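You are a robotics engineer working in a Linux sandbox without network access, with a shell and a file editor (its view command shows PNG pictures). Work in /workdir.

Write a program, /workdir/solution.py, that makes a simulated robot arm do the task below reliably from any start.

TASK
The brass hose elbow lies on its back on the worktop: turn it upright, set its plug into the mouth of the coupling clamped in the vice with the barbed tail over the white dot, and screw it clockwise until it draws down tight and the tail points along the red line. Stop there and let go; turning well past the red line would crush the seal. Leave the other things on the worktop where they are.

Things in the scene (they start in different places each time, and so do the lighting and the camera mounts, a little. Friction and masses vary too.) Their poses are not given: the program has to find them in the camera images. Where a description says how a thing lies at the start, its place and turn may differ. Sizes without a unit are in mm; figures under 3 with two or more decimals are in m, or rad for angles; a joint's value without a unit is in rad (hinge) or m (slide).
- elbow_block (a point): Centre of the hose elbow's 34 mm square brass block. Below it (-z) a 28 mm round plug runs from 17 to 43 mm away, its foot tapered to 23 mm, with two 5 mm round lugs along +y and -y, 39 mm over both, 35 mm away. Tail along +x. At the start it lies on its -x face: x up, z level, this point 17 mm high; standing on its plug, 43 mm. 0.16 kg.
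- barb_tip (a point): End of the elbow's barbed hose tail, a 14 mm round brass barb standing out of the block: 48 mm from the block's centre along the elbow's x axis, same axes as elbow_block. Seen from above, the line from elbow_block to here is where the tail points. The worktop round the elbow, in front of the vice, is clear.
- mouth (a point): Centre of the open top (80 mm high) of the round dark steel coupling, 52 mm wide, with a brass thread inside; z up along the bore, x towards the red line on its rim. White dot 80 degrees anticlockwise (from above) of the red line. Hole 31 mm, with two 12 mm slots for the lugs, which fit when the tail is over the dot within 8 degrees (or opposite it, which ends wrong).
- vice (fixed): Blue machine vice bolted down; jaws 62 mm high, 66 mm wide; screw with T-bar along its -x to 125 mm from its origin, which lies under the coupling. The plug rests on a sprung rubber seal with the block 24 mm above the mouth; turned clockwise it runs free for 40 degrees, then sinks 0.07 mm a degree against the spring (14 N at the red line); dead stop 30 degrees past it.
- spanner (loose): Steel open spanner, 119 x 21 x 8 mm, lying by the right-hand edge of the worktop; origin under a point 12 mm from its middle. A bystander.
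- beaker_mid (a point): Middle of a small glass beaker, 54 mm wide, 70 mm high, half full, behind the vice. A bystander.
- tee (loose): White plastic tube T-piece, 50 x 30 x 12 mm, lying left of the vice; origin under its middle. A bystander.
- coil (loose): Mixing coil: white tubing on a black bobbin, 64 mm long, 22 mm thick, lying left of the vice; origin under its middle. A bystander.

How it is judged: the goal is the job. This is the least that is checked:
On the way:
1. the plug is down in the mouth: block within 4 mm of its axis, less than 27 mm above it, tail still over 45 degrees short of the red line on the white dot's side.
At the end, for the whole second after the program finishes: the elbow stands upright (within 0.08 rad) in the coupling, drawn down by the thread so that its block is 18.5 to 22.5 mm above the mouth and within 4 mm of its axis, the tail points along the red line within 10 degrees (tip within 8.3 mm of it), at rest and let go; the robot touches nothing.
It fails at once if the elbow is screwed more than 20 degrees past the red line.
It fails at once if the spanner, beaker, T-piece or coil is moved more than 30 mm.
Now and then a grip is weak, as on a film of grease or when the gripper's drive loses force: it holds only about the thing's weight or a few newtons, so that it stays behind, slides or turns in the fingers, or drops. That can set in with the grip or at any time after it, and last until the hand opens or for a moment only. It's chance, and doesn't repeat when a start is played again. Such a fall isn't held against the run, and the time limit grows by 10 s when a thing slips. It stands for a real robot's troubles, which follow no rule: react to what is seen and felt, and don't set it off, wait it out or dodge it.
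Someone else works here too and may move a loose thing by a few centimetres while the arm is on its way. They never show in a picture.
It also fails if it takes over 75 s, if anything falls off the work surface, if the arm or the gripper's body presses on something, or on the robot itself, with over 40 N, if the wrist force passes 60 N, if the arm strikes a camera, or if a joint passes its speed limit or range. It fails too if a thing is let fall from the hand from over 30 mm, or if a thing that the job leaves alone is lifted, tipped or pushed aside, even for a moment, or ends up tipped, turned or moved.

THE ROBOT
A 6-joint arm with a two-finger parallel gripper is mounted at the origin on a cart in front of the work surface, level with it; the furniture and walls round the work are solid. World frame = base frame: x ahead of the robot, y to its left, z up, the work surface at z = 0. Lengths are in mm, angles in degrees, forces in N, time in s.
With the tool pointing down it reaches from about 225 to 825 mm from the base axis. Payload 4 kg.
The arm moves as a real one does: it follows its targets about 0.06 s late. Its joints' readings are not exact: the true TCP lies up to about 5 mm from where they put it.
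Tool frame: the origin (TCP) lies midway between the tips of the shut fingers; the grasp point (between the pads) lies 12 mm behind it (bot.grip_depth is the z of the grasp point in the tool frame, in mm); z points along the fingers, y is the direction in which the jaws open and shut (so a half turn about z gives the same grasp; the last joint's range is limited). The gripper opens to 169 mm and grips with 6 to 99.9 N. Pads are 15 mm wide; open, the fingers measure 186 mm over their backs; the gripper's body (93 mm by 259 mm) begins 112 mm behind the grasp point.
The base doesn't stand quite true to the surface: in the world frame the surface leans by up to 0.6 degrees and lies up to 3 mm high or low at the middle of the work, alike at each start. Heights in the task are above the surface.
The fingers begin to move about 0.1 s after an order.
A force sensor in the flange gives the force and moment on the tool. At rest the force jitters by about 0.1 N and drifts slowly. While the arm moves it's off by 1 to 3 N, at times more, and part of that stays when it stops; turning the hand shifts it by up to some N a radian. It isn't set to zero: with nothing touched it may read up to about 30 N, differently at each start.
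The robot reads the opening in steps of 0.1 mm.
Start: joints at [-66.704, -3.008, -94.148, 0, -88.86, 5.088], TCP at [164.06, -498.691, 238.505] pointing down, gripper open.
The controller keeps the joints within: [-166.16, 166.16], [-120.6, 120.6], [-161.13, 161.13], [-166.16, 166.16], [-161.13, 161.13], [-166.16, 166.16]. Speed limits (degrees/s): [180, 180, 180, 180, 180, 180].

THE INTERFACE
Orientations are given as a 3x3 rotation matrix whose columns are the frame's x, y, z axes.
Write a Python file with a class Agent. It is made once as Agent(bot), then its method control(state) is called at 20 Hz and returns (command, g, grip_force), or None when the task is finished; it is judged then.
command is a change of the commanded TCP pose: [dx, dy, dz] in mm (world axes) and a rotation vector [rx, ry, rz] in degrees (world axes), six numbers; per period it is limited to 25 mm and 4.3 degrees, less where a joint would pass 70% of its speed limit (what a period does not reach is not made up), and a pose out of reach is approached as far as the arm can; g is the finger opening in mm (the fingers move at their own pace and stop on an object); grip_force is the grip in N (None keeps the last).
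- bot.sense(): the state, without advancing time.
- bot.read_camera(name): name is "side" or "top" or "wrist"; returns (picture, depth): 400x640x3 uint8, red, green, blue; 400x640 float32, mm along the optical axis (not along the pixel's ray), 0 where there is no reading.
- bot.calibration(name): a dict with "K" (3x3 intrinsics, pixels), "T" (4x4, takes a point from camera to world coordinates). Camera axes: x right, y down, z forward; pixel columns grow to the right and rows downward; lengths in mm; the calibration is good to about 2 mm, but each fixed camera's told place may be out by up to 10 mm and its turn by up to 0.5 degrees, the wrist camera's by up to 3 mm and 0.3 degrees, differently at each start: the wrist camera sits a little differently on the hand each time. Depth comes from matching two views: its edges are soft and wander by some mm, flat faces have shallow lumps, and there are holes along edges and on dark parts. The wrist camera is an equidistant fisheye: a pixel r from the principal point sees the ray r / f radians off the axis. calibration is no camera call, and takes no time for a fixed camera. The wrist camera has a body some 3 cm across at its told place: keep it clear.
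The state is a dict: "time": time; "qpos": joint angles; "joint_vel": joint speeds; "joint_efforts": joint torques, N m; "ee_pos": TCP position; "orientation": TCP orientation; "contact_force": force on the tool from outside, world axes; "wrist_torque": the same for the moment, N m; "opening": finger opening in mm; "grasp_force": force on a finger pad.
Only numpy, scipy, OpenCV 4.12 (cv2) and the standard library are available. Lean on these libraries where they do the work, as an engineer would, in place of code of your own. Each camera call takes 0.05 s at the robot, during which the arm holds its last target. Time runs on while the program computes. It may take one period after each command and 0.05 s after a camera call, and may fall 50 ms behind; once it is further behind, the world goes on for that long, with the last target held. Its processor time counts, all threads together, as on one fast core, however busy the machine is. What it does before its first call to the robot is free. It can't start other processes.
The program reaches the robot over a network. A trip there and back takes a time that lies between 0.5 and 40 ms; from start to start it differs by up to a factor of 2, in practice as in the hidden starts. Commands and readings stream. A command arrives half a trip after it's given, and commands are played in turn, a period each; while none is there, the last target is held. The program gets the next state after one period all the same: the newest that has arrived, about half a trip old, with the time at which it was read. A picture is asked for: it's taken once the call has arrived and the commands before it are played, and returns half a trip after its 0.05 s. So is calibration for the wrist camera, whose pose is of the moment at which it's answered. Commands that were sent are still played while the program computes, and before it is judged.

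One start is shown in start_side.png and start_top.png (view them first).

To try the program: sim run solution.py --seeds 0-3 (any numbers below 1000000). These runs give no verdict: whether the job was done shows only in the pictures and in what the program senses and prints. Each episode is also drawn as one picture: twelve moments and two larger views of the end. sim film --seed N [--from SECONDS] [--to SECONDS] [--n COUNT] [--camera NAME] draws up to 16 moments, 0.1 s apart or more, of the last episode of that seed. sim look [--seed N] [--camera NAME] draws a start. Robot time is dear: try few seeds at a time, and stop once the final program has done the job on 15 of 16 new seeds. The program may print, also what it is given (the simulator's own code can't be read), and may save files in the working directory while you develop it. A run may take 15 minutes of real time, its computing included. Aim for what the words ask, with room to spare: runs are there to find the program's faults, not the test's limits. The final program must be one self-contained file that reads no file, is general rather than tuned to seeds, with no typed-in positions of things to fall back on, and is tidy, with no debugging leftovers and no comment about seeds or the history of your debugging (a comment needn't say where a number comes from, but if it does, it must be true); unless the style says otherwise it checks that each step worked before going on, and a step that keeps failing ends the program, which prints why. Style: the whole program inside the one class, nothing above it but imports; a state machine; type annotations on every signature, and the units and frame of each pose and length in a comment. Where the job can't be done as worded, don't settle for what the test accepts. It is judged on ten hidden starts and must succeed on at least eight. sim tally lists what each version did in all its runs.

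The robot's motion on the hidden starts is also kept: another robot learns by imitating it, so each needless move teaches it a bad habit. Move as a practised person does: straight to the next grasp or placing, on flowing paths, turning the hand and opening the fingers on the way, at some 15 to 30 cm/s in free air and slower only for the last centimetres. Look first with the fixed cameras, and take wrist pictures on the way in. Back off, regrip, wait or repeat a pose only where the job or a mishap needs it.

View /workdir/start_side.png

View /workdir/start_top.png

```bash
cd /workdir; ls -la; sim --help; sim run --help; sim look --help; sim film --help; python3 -V; nproc
```

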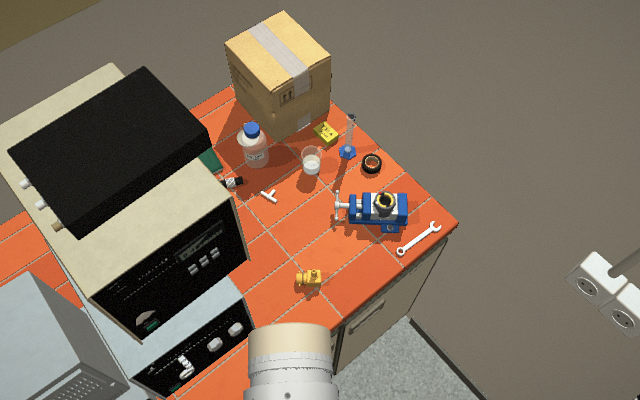

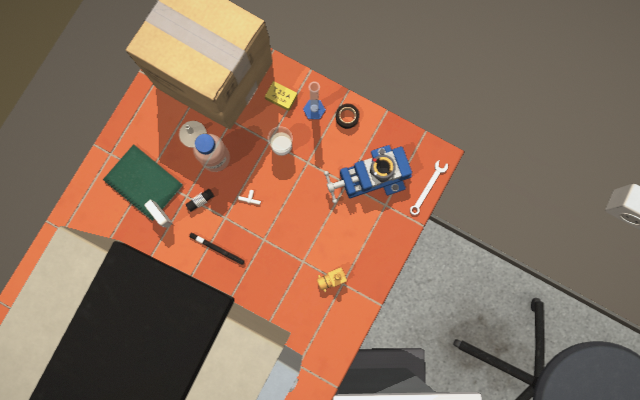

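```text
total 740
drwxr-xr-x  3 agent agent   4096 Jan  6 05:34 .
drwxr-xr-x 23 root  root    4096 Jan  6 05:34 ..
drwxr-xr-x  2 agent agent   4096 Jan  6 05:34 pics
-rw-r--r--  1 agent agent 429361 Jan  1  1970 start_side.png
-rw-r--r--  1 agent agent 315008 Jan  1  1970 start_top.png
usage: sim [-h] {run,look,film,tally} ...

positional arguments:
  {run,look,film,tally}

options:
  -h, --help            show this help message and exit
usage: sim run [-h] [--seeds SEEDS] [--film] program

positional arguments:
  program

options:
  -h, --help     show this help message and exit
  --seeds SEEDS
  --film
usage: sim look [-h] [--seed SEED] [--camera CAMERA]

options:
  -h, --help       show this help message and exit
  --seed SEED
  --camera CAMERA
usage: sim film [-h] [--seed SEED] [--from START] [--to STOP] [--n N]
                [--camera CAMERA]

options:
  -h, --help       show this help message and exit
  --seed SEED
  --from START
  --to STOP
  --n N
  --camera CAMERA
Python 3.13.15
4
```

```bash
cd /workdir; mkdir -p data; cat > probe.py <<'E'
import numpy as np, pickle, time, os
class Agent:
    def __init__(s,bot):
        s.bot=bot
    def control(s,st):
        b=s.bot
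        d={'st':st}
        for n in ['side','top','wrist']:
            d[n]=(b.read_camera(n),b.calibration(n))
        k=len(os.listdir('data'))
        pickle.dump(d,open(f'data/p{k}.pkl','wb'))
        np.set_printoptions(precision=3,suppress=True)
        print(st,b.grip_depth,[a for a in dir(b) if a[0]!='_'])
        for n in ['side','top','wrist']: print(n,d[n][1])
        return None
E
sim run probe.py --seeds 0-3; ls data pics; sim look --seed 0 --camera wrist
```

```text
seed 0: ran (1.52 s)
  peaks (forces smoothed over 0.04 s; joint_speed as a share of its limit): {'wrist_N': 0.09, 'joint_speed': 0.0}
  printed:
    {'time': 0.0, 'qpos': array([-66.701,  -2.866, -94.269,   0.203, -88.785,   5.076]), 'joint_vel': array([ 0.052,  0.014, -0.066, -0.029, -0.046,  0.   ]), 'joint_efforts': array([  1.757, -20.875,  22.162,  -1.355,  -0.015,   0.005]), 'ee_pos': array([ 165.224, -497.829,  235.882]), 'orientation': array([[ 0.313, -0.95 ,  0.002],
           [-0.95 , -0.313,  0.004],
           [-0.004, -0.003, -1.   ]]), 'contact_force': array([  5.458,  10.334, -17.299]), 'wrist_torque': array([ 0.349, -0.02 ,  0.099]), 'grasp_force': 0.0, 'opening': 169.12999999999997} -11.5 ['IKError', 'calibration', 'grip_depth', 'read_camera', 'sense']
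    side {'K': array([[538.507,   0.   , 317.638],
           [  0.   , 538.507, 197.673],
           [  0.   ,   0.   ,   1.   ]]), 'T': array([[   0.266,   -0.851,    0.452,  -29.75 ],
           [  -0.964,   -0.232,    0.131,    7.098],
           [  -0.007,   -0.471,   -0.882, 1232.787],
           [   0.   ,    0.   ,    0.   ,    1.   ]])}
    top {'K': array([[624.395,   0.   , 315.151],
           [  0.   , 624.395, 199.6  ],
           [  0.   ,   0.   ,   1.   ]]), 'T': array([[  -0.   ,   -0.988,    0.154,  388.195],
           [  -1.   ,   -0.001,   -0.01 ,  219.248],
           [   0.01 ,   -0.154,   -0.988, 1377.253],
           [   0.   ,    0.   ,    0.   ,    1.   ]])}
    wrist {'K': array([[360.03 ,   0.   , 318.716],
           [  0.   , 360.03 , 197.636],
           [  0.   ,   0.   ,   1.   ]]), 'T': array([[  -0.949,   -0.307,   -0.068,  165.136],
           [  -0.314,    0.925,    0.214, -577.845],
           [  -0.002,    0.224,   -0.974,  459.519],
           [   0.   ,    0.   ,    0.   ,    1.   ]])}
seed 1: ran (1.52 s)
  peaks (forces smoothed over 0.04 s; joint_speed as a share of its limit): {'wrist_N': 0.09, 'joint_speed': 0.0}
  printed:
    {'time': 0.0, 'qpos': array([-66.7  ,  -2.865, -94.27 ,   0.202, -88.785,   5.078]), 'joint_vel': array([ 0.009,  0.044, -0.056, -0.006,  0.073,  0.054]), 'joint_efforts': array([  1.76 , -20.89 ,  22.168,  -1.353,  -0.003,   0.011]), 'ee_pos': array([ 165.224, -497.822,  235.862]), 'orientation': array([[ 0.313, -0.95 ,  0.002],
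           [-0.95 , -0.313,  0.004],
           [-0.004, -0.003, -1.   ]]), 'contact_force': array([ 1.496, -9.963, -4.464]), 'wrist_torque': array([ 0.032, -0.   ,  0.023]), 'grasp_force': 0.0, 'opening': 169.12999999999997} -11.5 ['IKError', 'calibration', 'grip_depth', 'read_camera', 'sense']
    side {'K': array([[538.507,   0.   , 317.638],
           [  0.   , 538.507, 197.673],
           [  0.   ,   0.   ,   1.   ]]), 'T': array([[   0.264,   -0.862,    0.433,  -12.046],
           [  -0.965,   -0.237,    0.115,   11.859],
           [   0.004,   -0.448,   -0.894, 1256.426],
           [   0.   ,    0.   ,    0.   ,    1.   ]])}
    top {'K': array([[624.395,   0.   , 315.151],
           [  0.   , 624.395, 199.6  ],
           [  0.   ,   0.   ,   1.   ]]), 'T': array([[  -0.019,   -0.991,    0.13 ,  383.02 ],
           [  -1.   ,    0.018,   -0.012,  210.008],
           [   0.009,   -0.13 ,   -0.992, 1369.667],
           [   0.   ,    0.   ,    0.   ,    1.   ]])}
    wrist {'K': array([[360.03 ,   0.   , 318.716],
           [  0.   , 360.03 , 197.636],
           [  0.   ,   0.   ,   1.   ]]), 'T': array([[  -0.949,   -0.307,   -0.068,  165.137],
           [  -0.314,    0.925,    0.214, -577.845],
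           [  -0.002,    0.224,   -0.974,  459.517],
           [   0.   ,    0.   ,    0.   ,    1.   ]])}
seed 2: ran (1.54 s)
  peaks (forces smoothed over 0.04 s; joint_speed as a share of its limit): {'wrist_N': 0.09, 'joint_speed': 0.0}
  printed:
    {'time': 0.0, 'qpos': array([-66.699,  -2.865, -94.27 ,   0.203, -88.786,   5.079]), 'joint_vel': array([ 0.001,  0.006,  0.036,  0.019,  0.043, -0.045]), 'joint_efforts': array([  1.757, -20.9  ,  22.161,  -1.355,  -0.014,  -0.008]), 'ee_pos': array([ 165.239, -497.814,  235.867]), 'orientation': array([[ 0.313, -0.95 ,  0.002],
           [-0.95 , -0.313,  0.004],
           [-0.004, -0.003, -1.   ]]), 'contact_force': array([ -0.409,  -3.705, -14.875]), 'wrist_torque': array([ 0.079, -0.225,  0.055]), 'grasp_force': 0.0, 'opening': 169.12999999999997} -11.5 ['IKError', 'calibration', 'grip_depth', 'read_camera', 'sense']
    side {'K': array([[538.507,   0.   , 317.638],
           [  0.   , 538.507, 197.673],
           [  0.   ,   0.   ,   1.   ]]), 'T': array([[   0.307,   -0.836,    0.455,   -5.862],
           [  -0.952,   -0.267,    0.152,    9.238],
           [  -0.006,   -0.48 ,   -0.877, 1252.239],
           [   0.   ,    0.   ,    0.   ,    1.   ]])}
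    top {'K': array([[624.395,   0.   , 315.151],
           [  0.   , 624.395, 199.6  ],
           [  0.   ,   0.   ,   1.   ]]), 'T': array([[  -0.03 ,   -0.988,    0.151,  372.813],
           [  -1.   ,    0.03 ,   -0.004,  200.831],
           [  -0.   ,   -0.151,   -0.988, 1403.082],
           [   0.   ,    0.   ,    0.   ,    1.   ]])}
    wrist {'K': array([[360.03 ,   0.   , 318.716],
           [  0.   , 360.03 , 197.636],
           [  0.   ,   0.   ,   1.   ]]), 'T': array([[  -0.949,   -0.307,   -0.068,  165.138],
           [  -0.314,    0.925,    0.214, -577.848],
           [  -0.002,    0.225,   -0.974,  459.51 ],
           [   0.   ,    0.   ,    0.   ,    1.   ]])}
seed 3: ran (1.52 s)
  peaks (forces smoothed over 0.04 s; joint_speed as a share of its limit): {'wrist_N': 0.09, 'joint_speed': 0.0}
  printed:
    {'time': 0.0, 'qpos': array([-66.7  ,  -2.865, -94.271,   0.203, -88.783,   5.078]), 'joint_vel': array([-0.009,  0.064,  0.003,  0.031, -0.007, -0.031]), 'joint_efforts': array([  1.747, -20.917,  22.159,  -1.342,  -0.009,  -0.002]), 'ee_pos': array([ 165.234, -497.825,  235.86 ]), 'orientation': array([[ 0.313, -0.95 ,  0.002],
           [-0.95 , -0.313,  0.004],
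           [-0.004, -0.003, -1.   ]]), 'contact_force': array([4.911, 0.064, 0.622]), 'wrist_torque': array([-0.01 , -0.062,  0.045]), 'grasp_force': 0.0, 'opening': 169.12999999999997} -11.5 ['IKError', 'calibration', 'grip_depth', 'read_camera', 'sense']
    side {'K': array([[538.507,   0.   , 317.638],
           [  0.   , 538.507, 197.673],
           [  0.   ,   0.   ,   1.   ]]), 'T': array([[   0.342,   -0.821,    0.457,  -30.218],
           [  -0.939,   -0.313,    0.14 ,    8.547],
           [   0.029,   -0.477,   -0.878, 1249.65 ],
           [   0.   ,    0.   ,    0.   ,    1.   ]])}
    top {'K': array([[624.395,   0.   , 315.151],
           [  0.   , 624.395, 199.6  ],
           [  0.   ,   0.   ,   1.   ]]), 'T': array([[  -0.012,   -0.991,    0.137,  387.596],
           [  -1.   ,    0.011,   -0.007,  200.608],
           [   0.006,   -0.137,   -0.991, 1397.151],
           [   0.   ,    0.   ,    0.   ,    1.   ]])}
    wrist {'K': array([[360.03 ,   0.   , 318.716],
           [  0.   , 360.03 , 197.636],
           [  0.   ,   0.   ,   1.   ]]), 'T': array([[  -0.949,   -0.307,   -0.068,  165.137],
           [  -0.314,    0.925,    0.214, -577.846],
           [  -0.002,    0.224,   -0.974,  459.518],
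           [   0.   ,    0.   ,    0.   ,    1.   ]])}
4 run
data:
p0.pkl
p1.pkl
p2.pkl
p3.pkl

pics:
picture: /workdir/pics/look_1.png
```

```bash
cd /workdir; cat > v.py <<'E'
import pickle,numpy as np,cv2
def cloud(d,c):
    K,T=c['K'],c['T'];v,u=np.mgrid[:400,:640]
    p=np.stack([(u-K[0,2])/K[0,0]*d,(v-K[1,2])/K[1,1]*d,d],-1)
    return p@T[:3,:3].T+T[:3,3]
rows=[]
for k in range(4):
    D=pickle.load(open(f'data/p{k}.pkl','rb'))
    r=[]
    for n in ['side','top']:
        (im,d),c=D[n];r.append(im[...,::-1])
    (im,d),c=D['top'];P=cloud(d,c)
    h=cv2.applyColorMap(np.clip((P[...,2]+20)*.6,0,255).astype('u1'),cv2.COLORMAP_TURBO);h[d==0]=0
    r.append(h)
    rows.append(np.hstack(r))
cv2.imwrite('a.png',np.vstack(rows))
E
python3 v.py
```

View /workdir/a.png

View /workdir/pics/look_1.png

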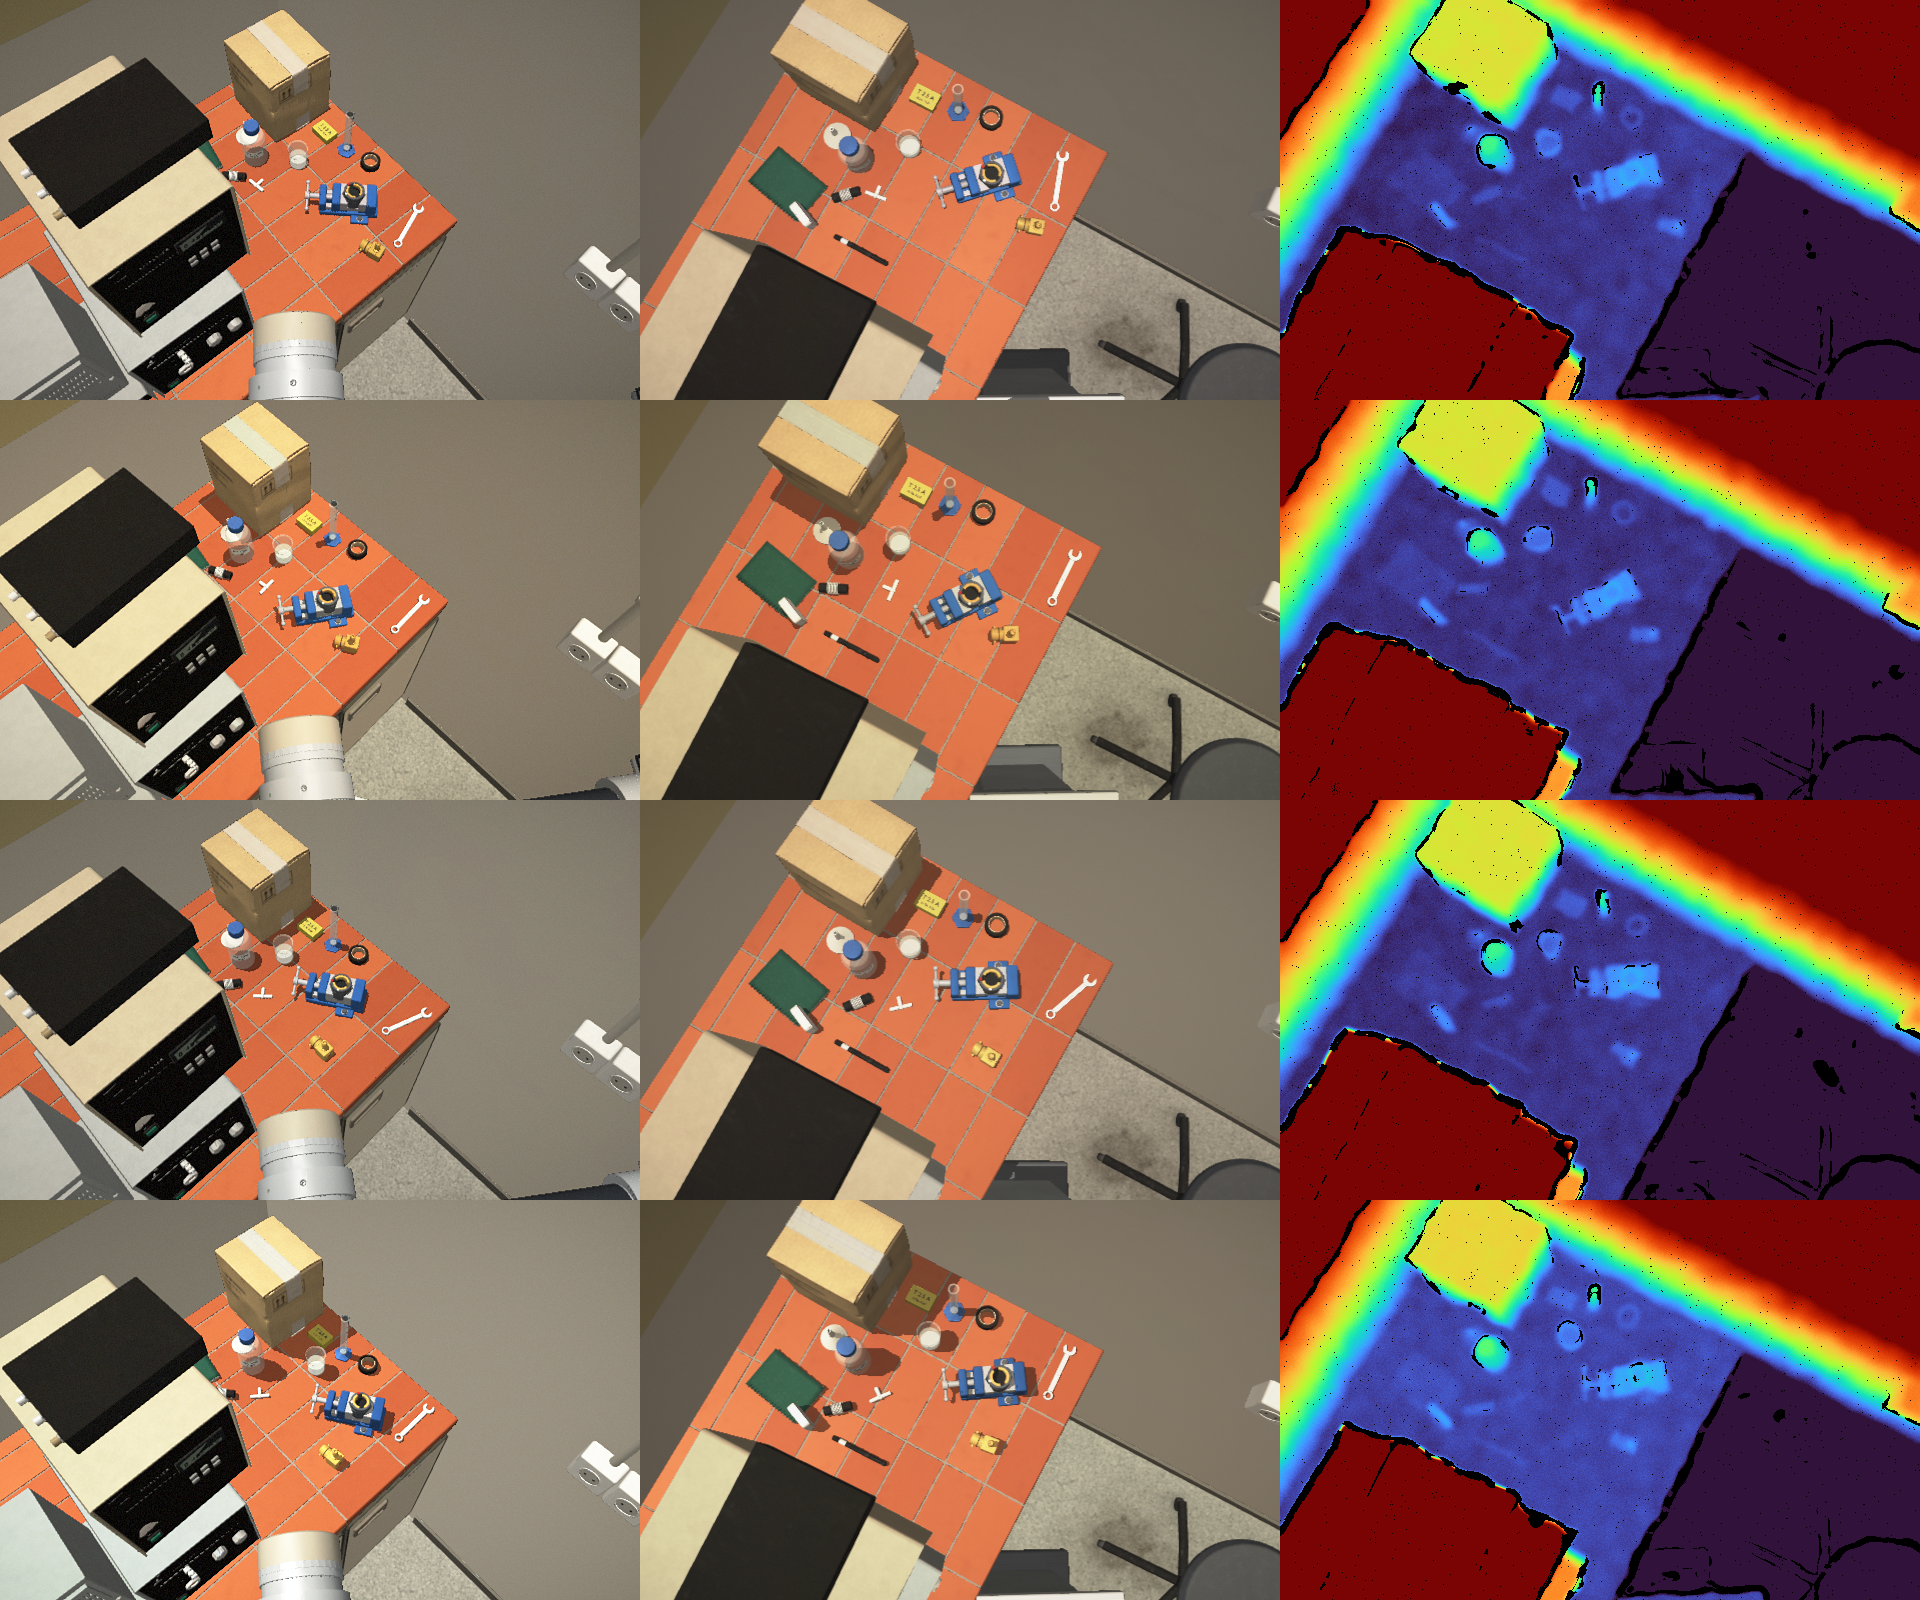

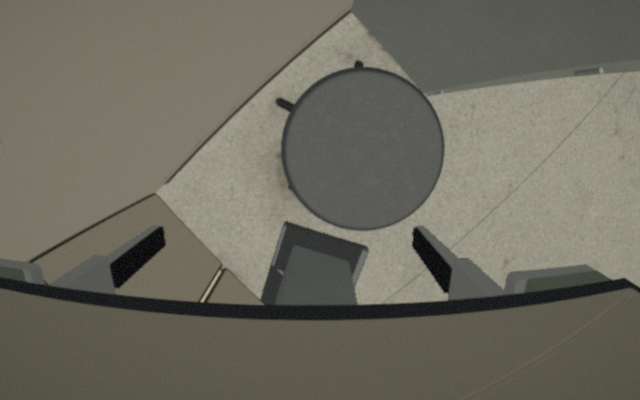

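```bash
cd /workdir; cat > v2.py <<'E'
from v import *
import matplotlib; matplotlib.use('Agg')
E
python3 -c "import matplotlib" ; cat > v2.py <<'E'
from v import *
D=pickle.load(open('data/p0.pkl','rb'))
# world map, 1px=1.5mm ; up = +x ; left=+y
H=np.full((900,1000),-1000.);C=np.zeros((900,1000,3),'u1')
for n in ['side','top']:
    (im,d),c=D[n];P=cloud(d,c)[d>0];col=im[d>0][:,::-1]
    o=np.argsort(P[:,2]);P=P[o];col=col[o]
    r=((1150-P[:,0])/1.5).astype(int);q=((900-P[:,1])/1.5).astype(int)
    ok=(r>=0)&(r<899)&(q>=0)&(q<999)
    for a in (0,1):
      for b in (0,1):
        H[r[ok]+a,q[ok]+b]=P[ok,2];C[r[ok]+a,q[ok]+b]=col[ok]
h=cv2.applyColorMap(np.clip((H+20)*.4,0,255).astype('u1'),cv2.COLORMAP_TURBO)
for I in (h,C):
  for x in range(-100,1200,100):
    cv2.line(I,(0,int((1150-x)/1.5)),(999,int((1150-x)/1.5)),(200,200,200));cv2.putText(I,str(x),(0,int((1150-x)/1.5)),0,.5,(255,255,255))
  for y in range(-600,900,100):
    cv2.line(I,(int((900-y)/1.5),0),(int((900-y)/1.5),899),(200,200,200));cv2.putText(I,str(y),(int((900-y)/1.5),15),0,.5,(255,255,255))
cv2.imwrite('a.png',np.hstack([C,h]))
for x,y in[(250,400),(300,350),(200,250),(150,200),(280,250),(100,150),(850,450)]: print(x,y,H[int((1150-x)/1.5),int((900-y)/1.5)])
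rows=[]
for k,(e,m) in enumerate([((390,226),(352,174)),((365,234),(333,195)),((346,255),(352,178)),((346,243),(362,178))]):
    D=pickle.load(open(f'data/p{k}.pkl','rb'));r=[]
    (im,d),c=D['top'];P=cloud(d,c);(im2,d2),c2=D['side']
    for p in (e,m):
        W=P[p[1],p[0]];print(k,W)
        r.append(cv2.resize(im[p[1]-25:p[1]+25,p[0]-25:p[0]+25,::-1],None,fx=8,fy=8,interpolation=cv2.INTER_CUBIC))
        q=c2['K']@(np.linalg.inv(c2['T'])@np.r_[W,1])[:3];q=(q[:2]/q[2]).astype(int)
        r.append(cv2.resize(im2[q[1]-25:q[1]+25,q[0]-25:q[0]+25,::-1],None,fx=8,fy=8,interpolation=cv2.INTER_CUBIC))
    rows.append(np.hstack(r))
cv2.imwrite('b.png',np.vstack(rows))
E
python3 v2.py
```

View /workdir/a.png

View /workdir/b.png

```text
250 400 606.5984961194268
300 350 608.7803791761384
200 250 287.0990802874476
150 200 3.175205743603783
280 250 50.780665502514466
100 150 -1000.0
850 450 234.68622458003097
0 [515.20462626  27.48186583  36.10413936]
0 [627.72103449 109.84939826  58.25338723]
1 [481.70669472  88.25648683  28.41615672]
1 [562.65975814 156.70683401  64.70538584]
2 [476.3199716  140.19134453  37.42593436]
2 [640.19703655 127.24379164  58.62109365]
3 [482.93675481 131.2345746   49.30105549]
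3 [620.07116566  92.89219786  77.14355689]
Traceback (most recent call last):
  File "<string>", line 1, in <module>
    import matplotlib
ModuleNotFoundError: No module named 'matplotlib'
```

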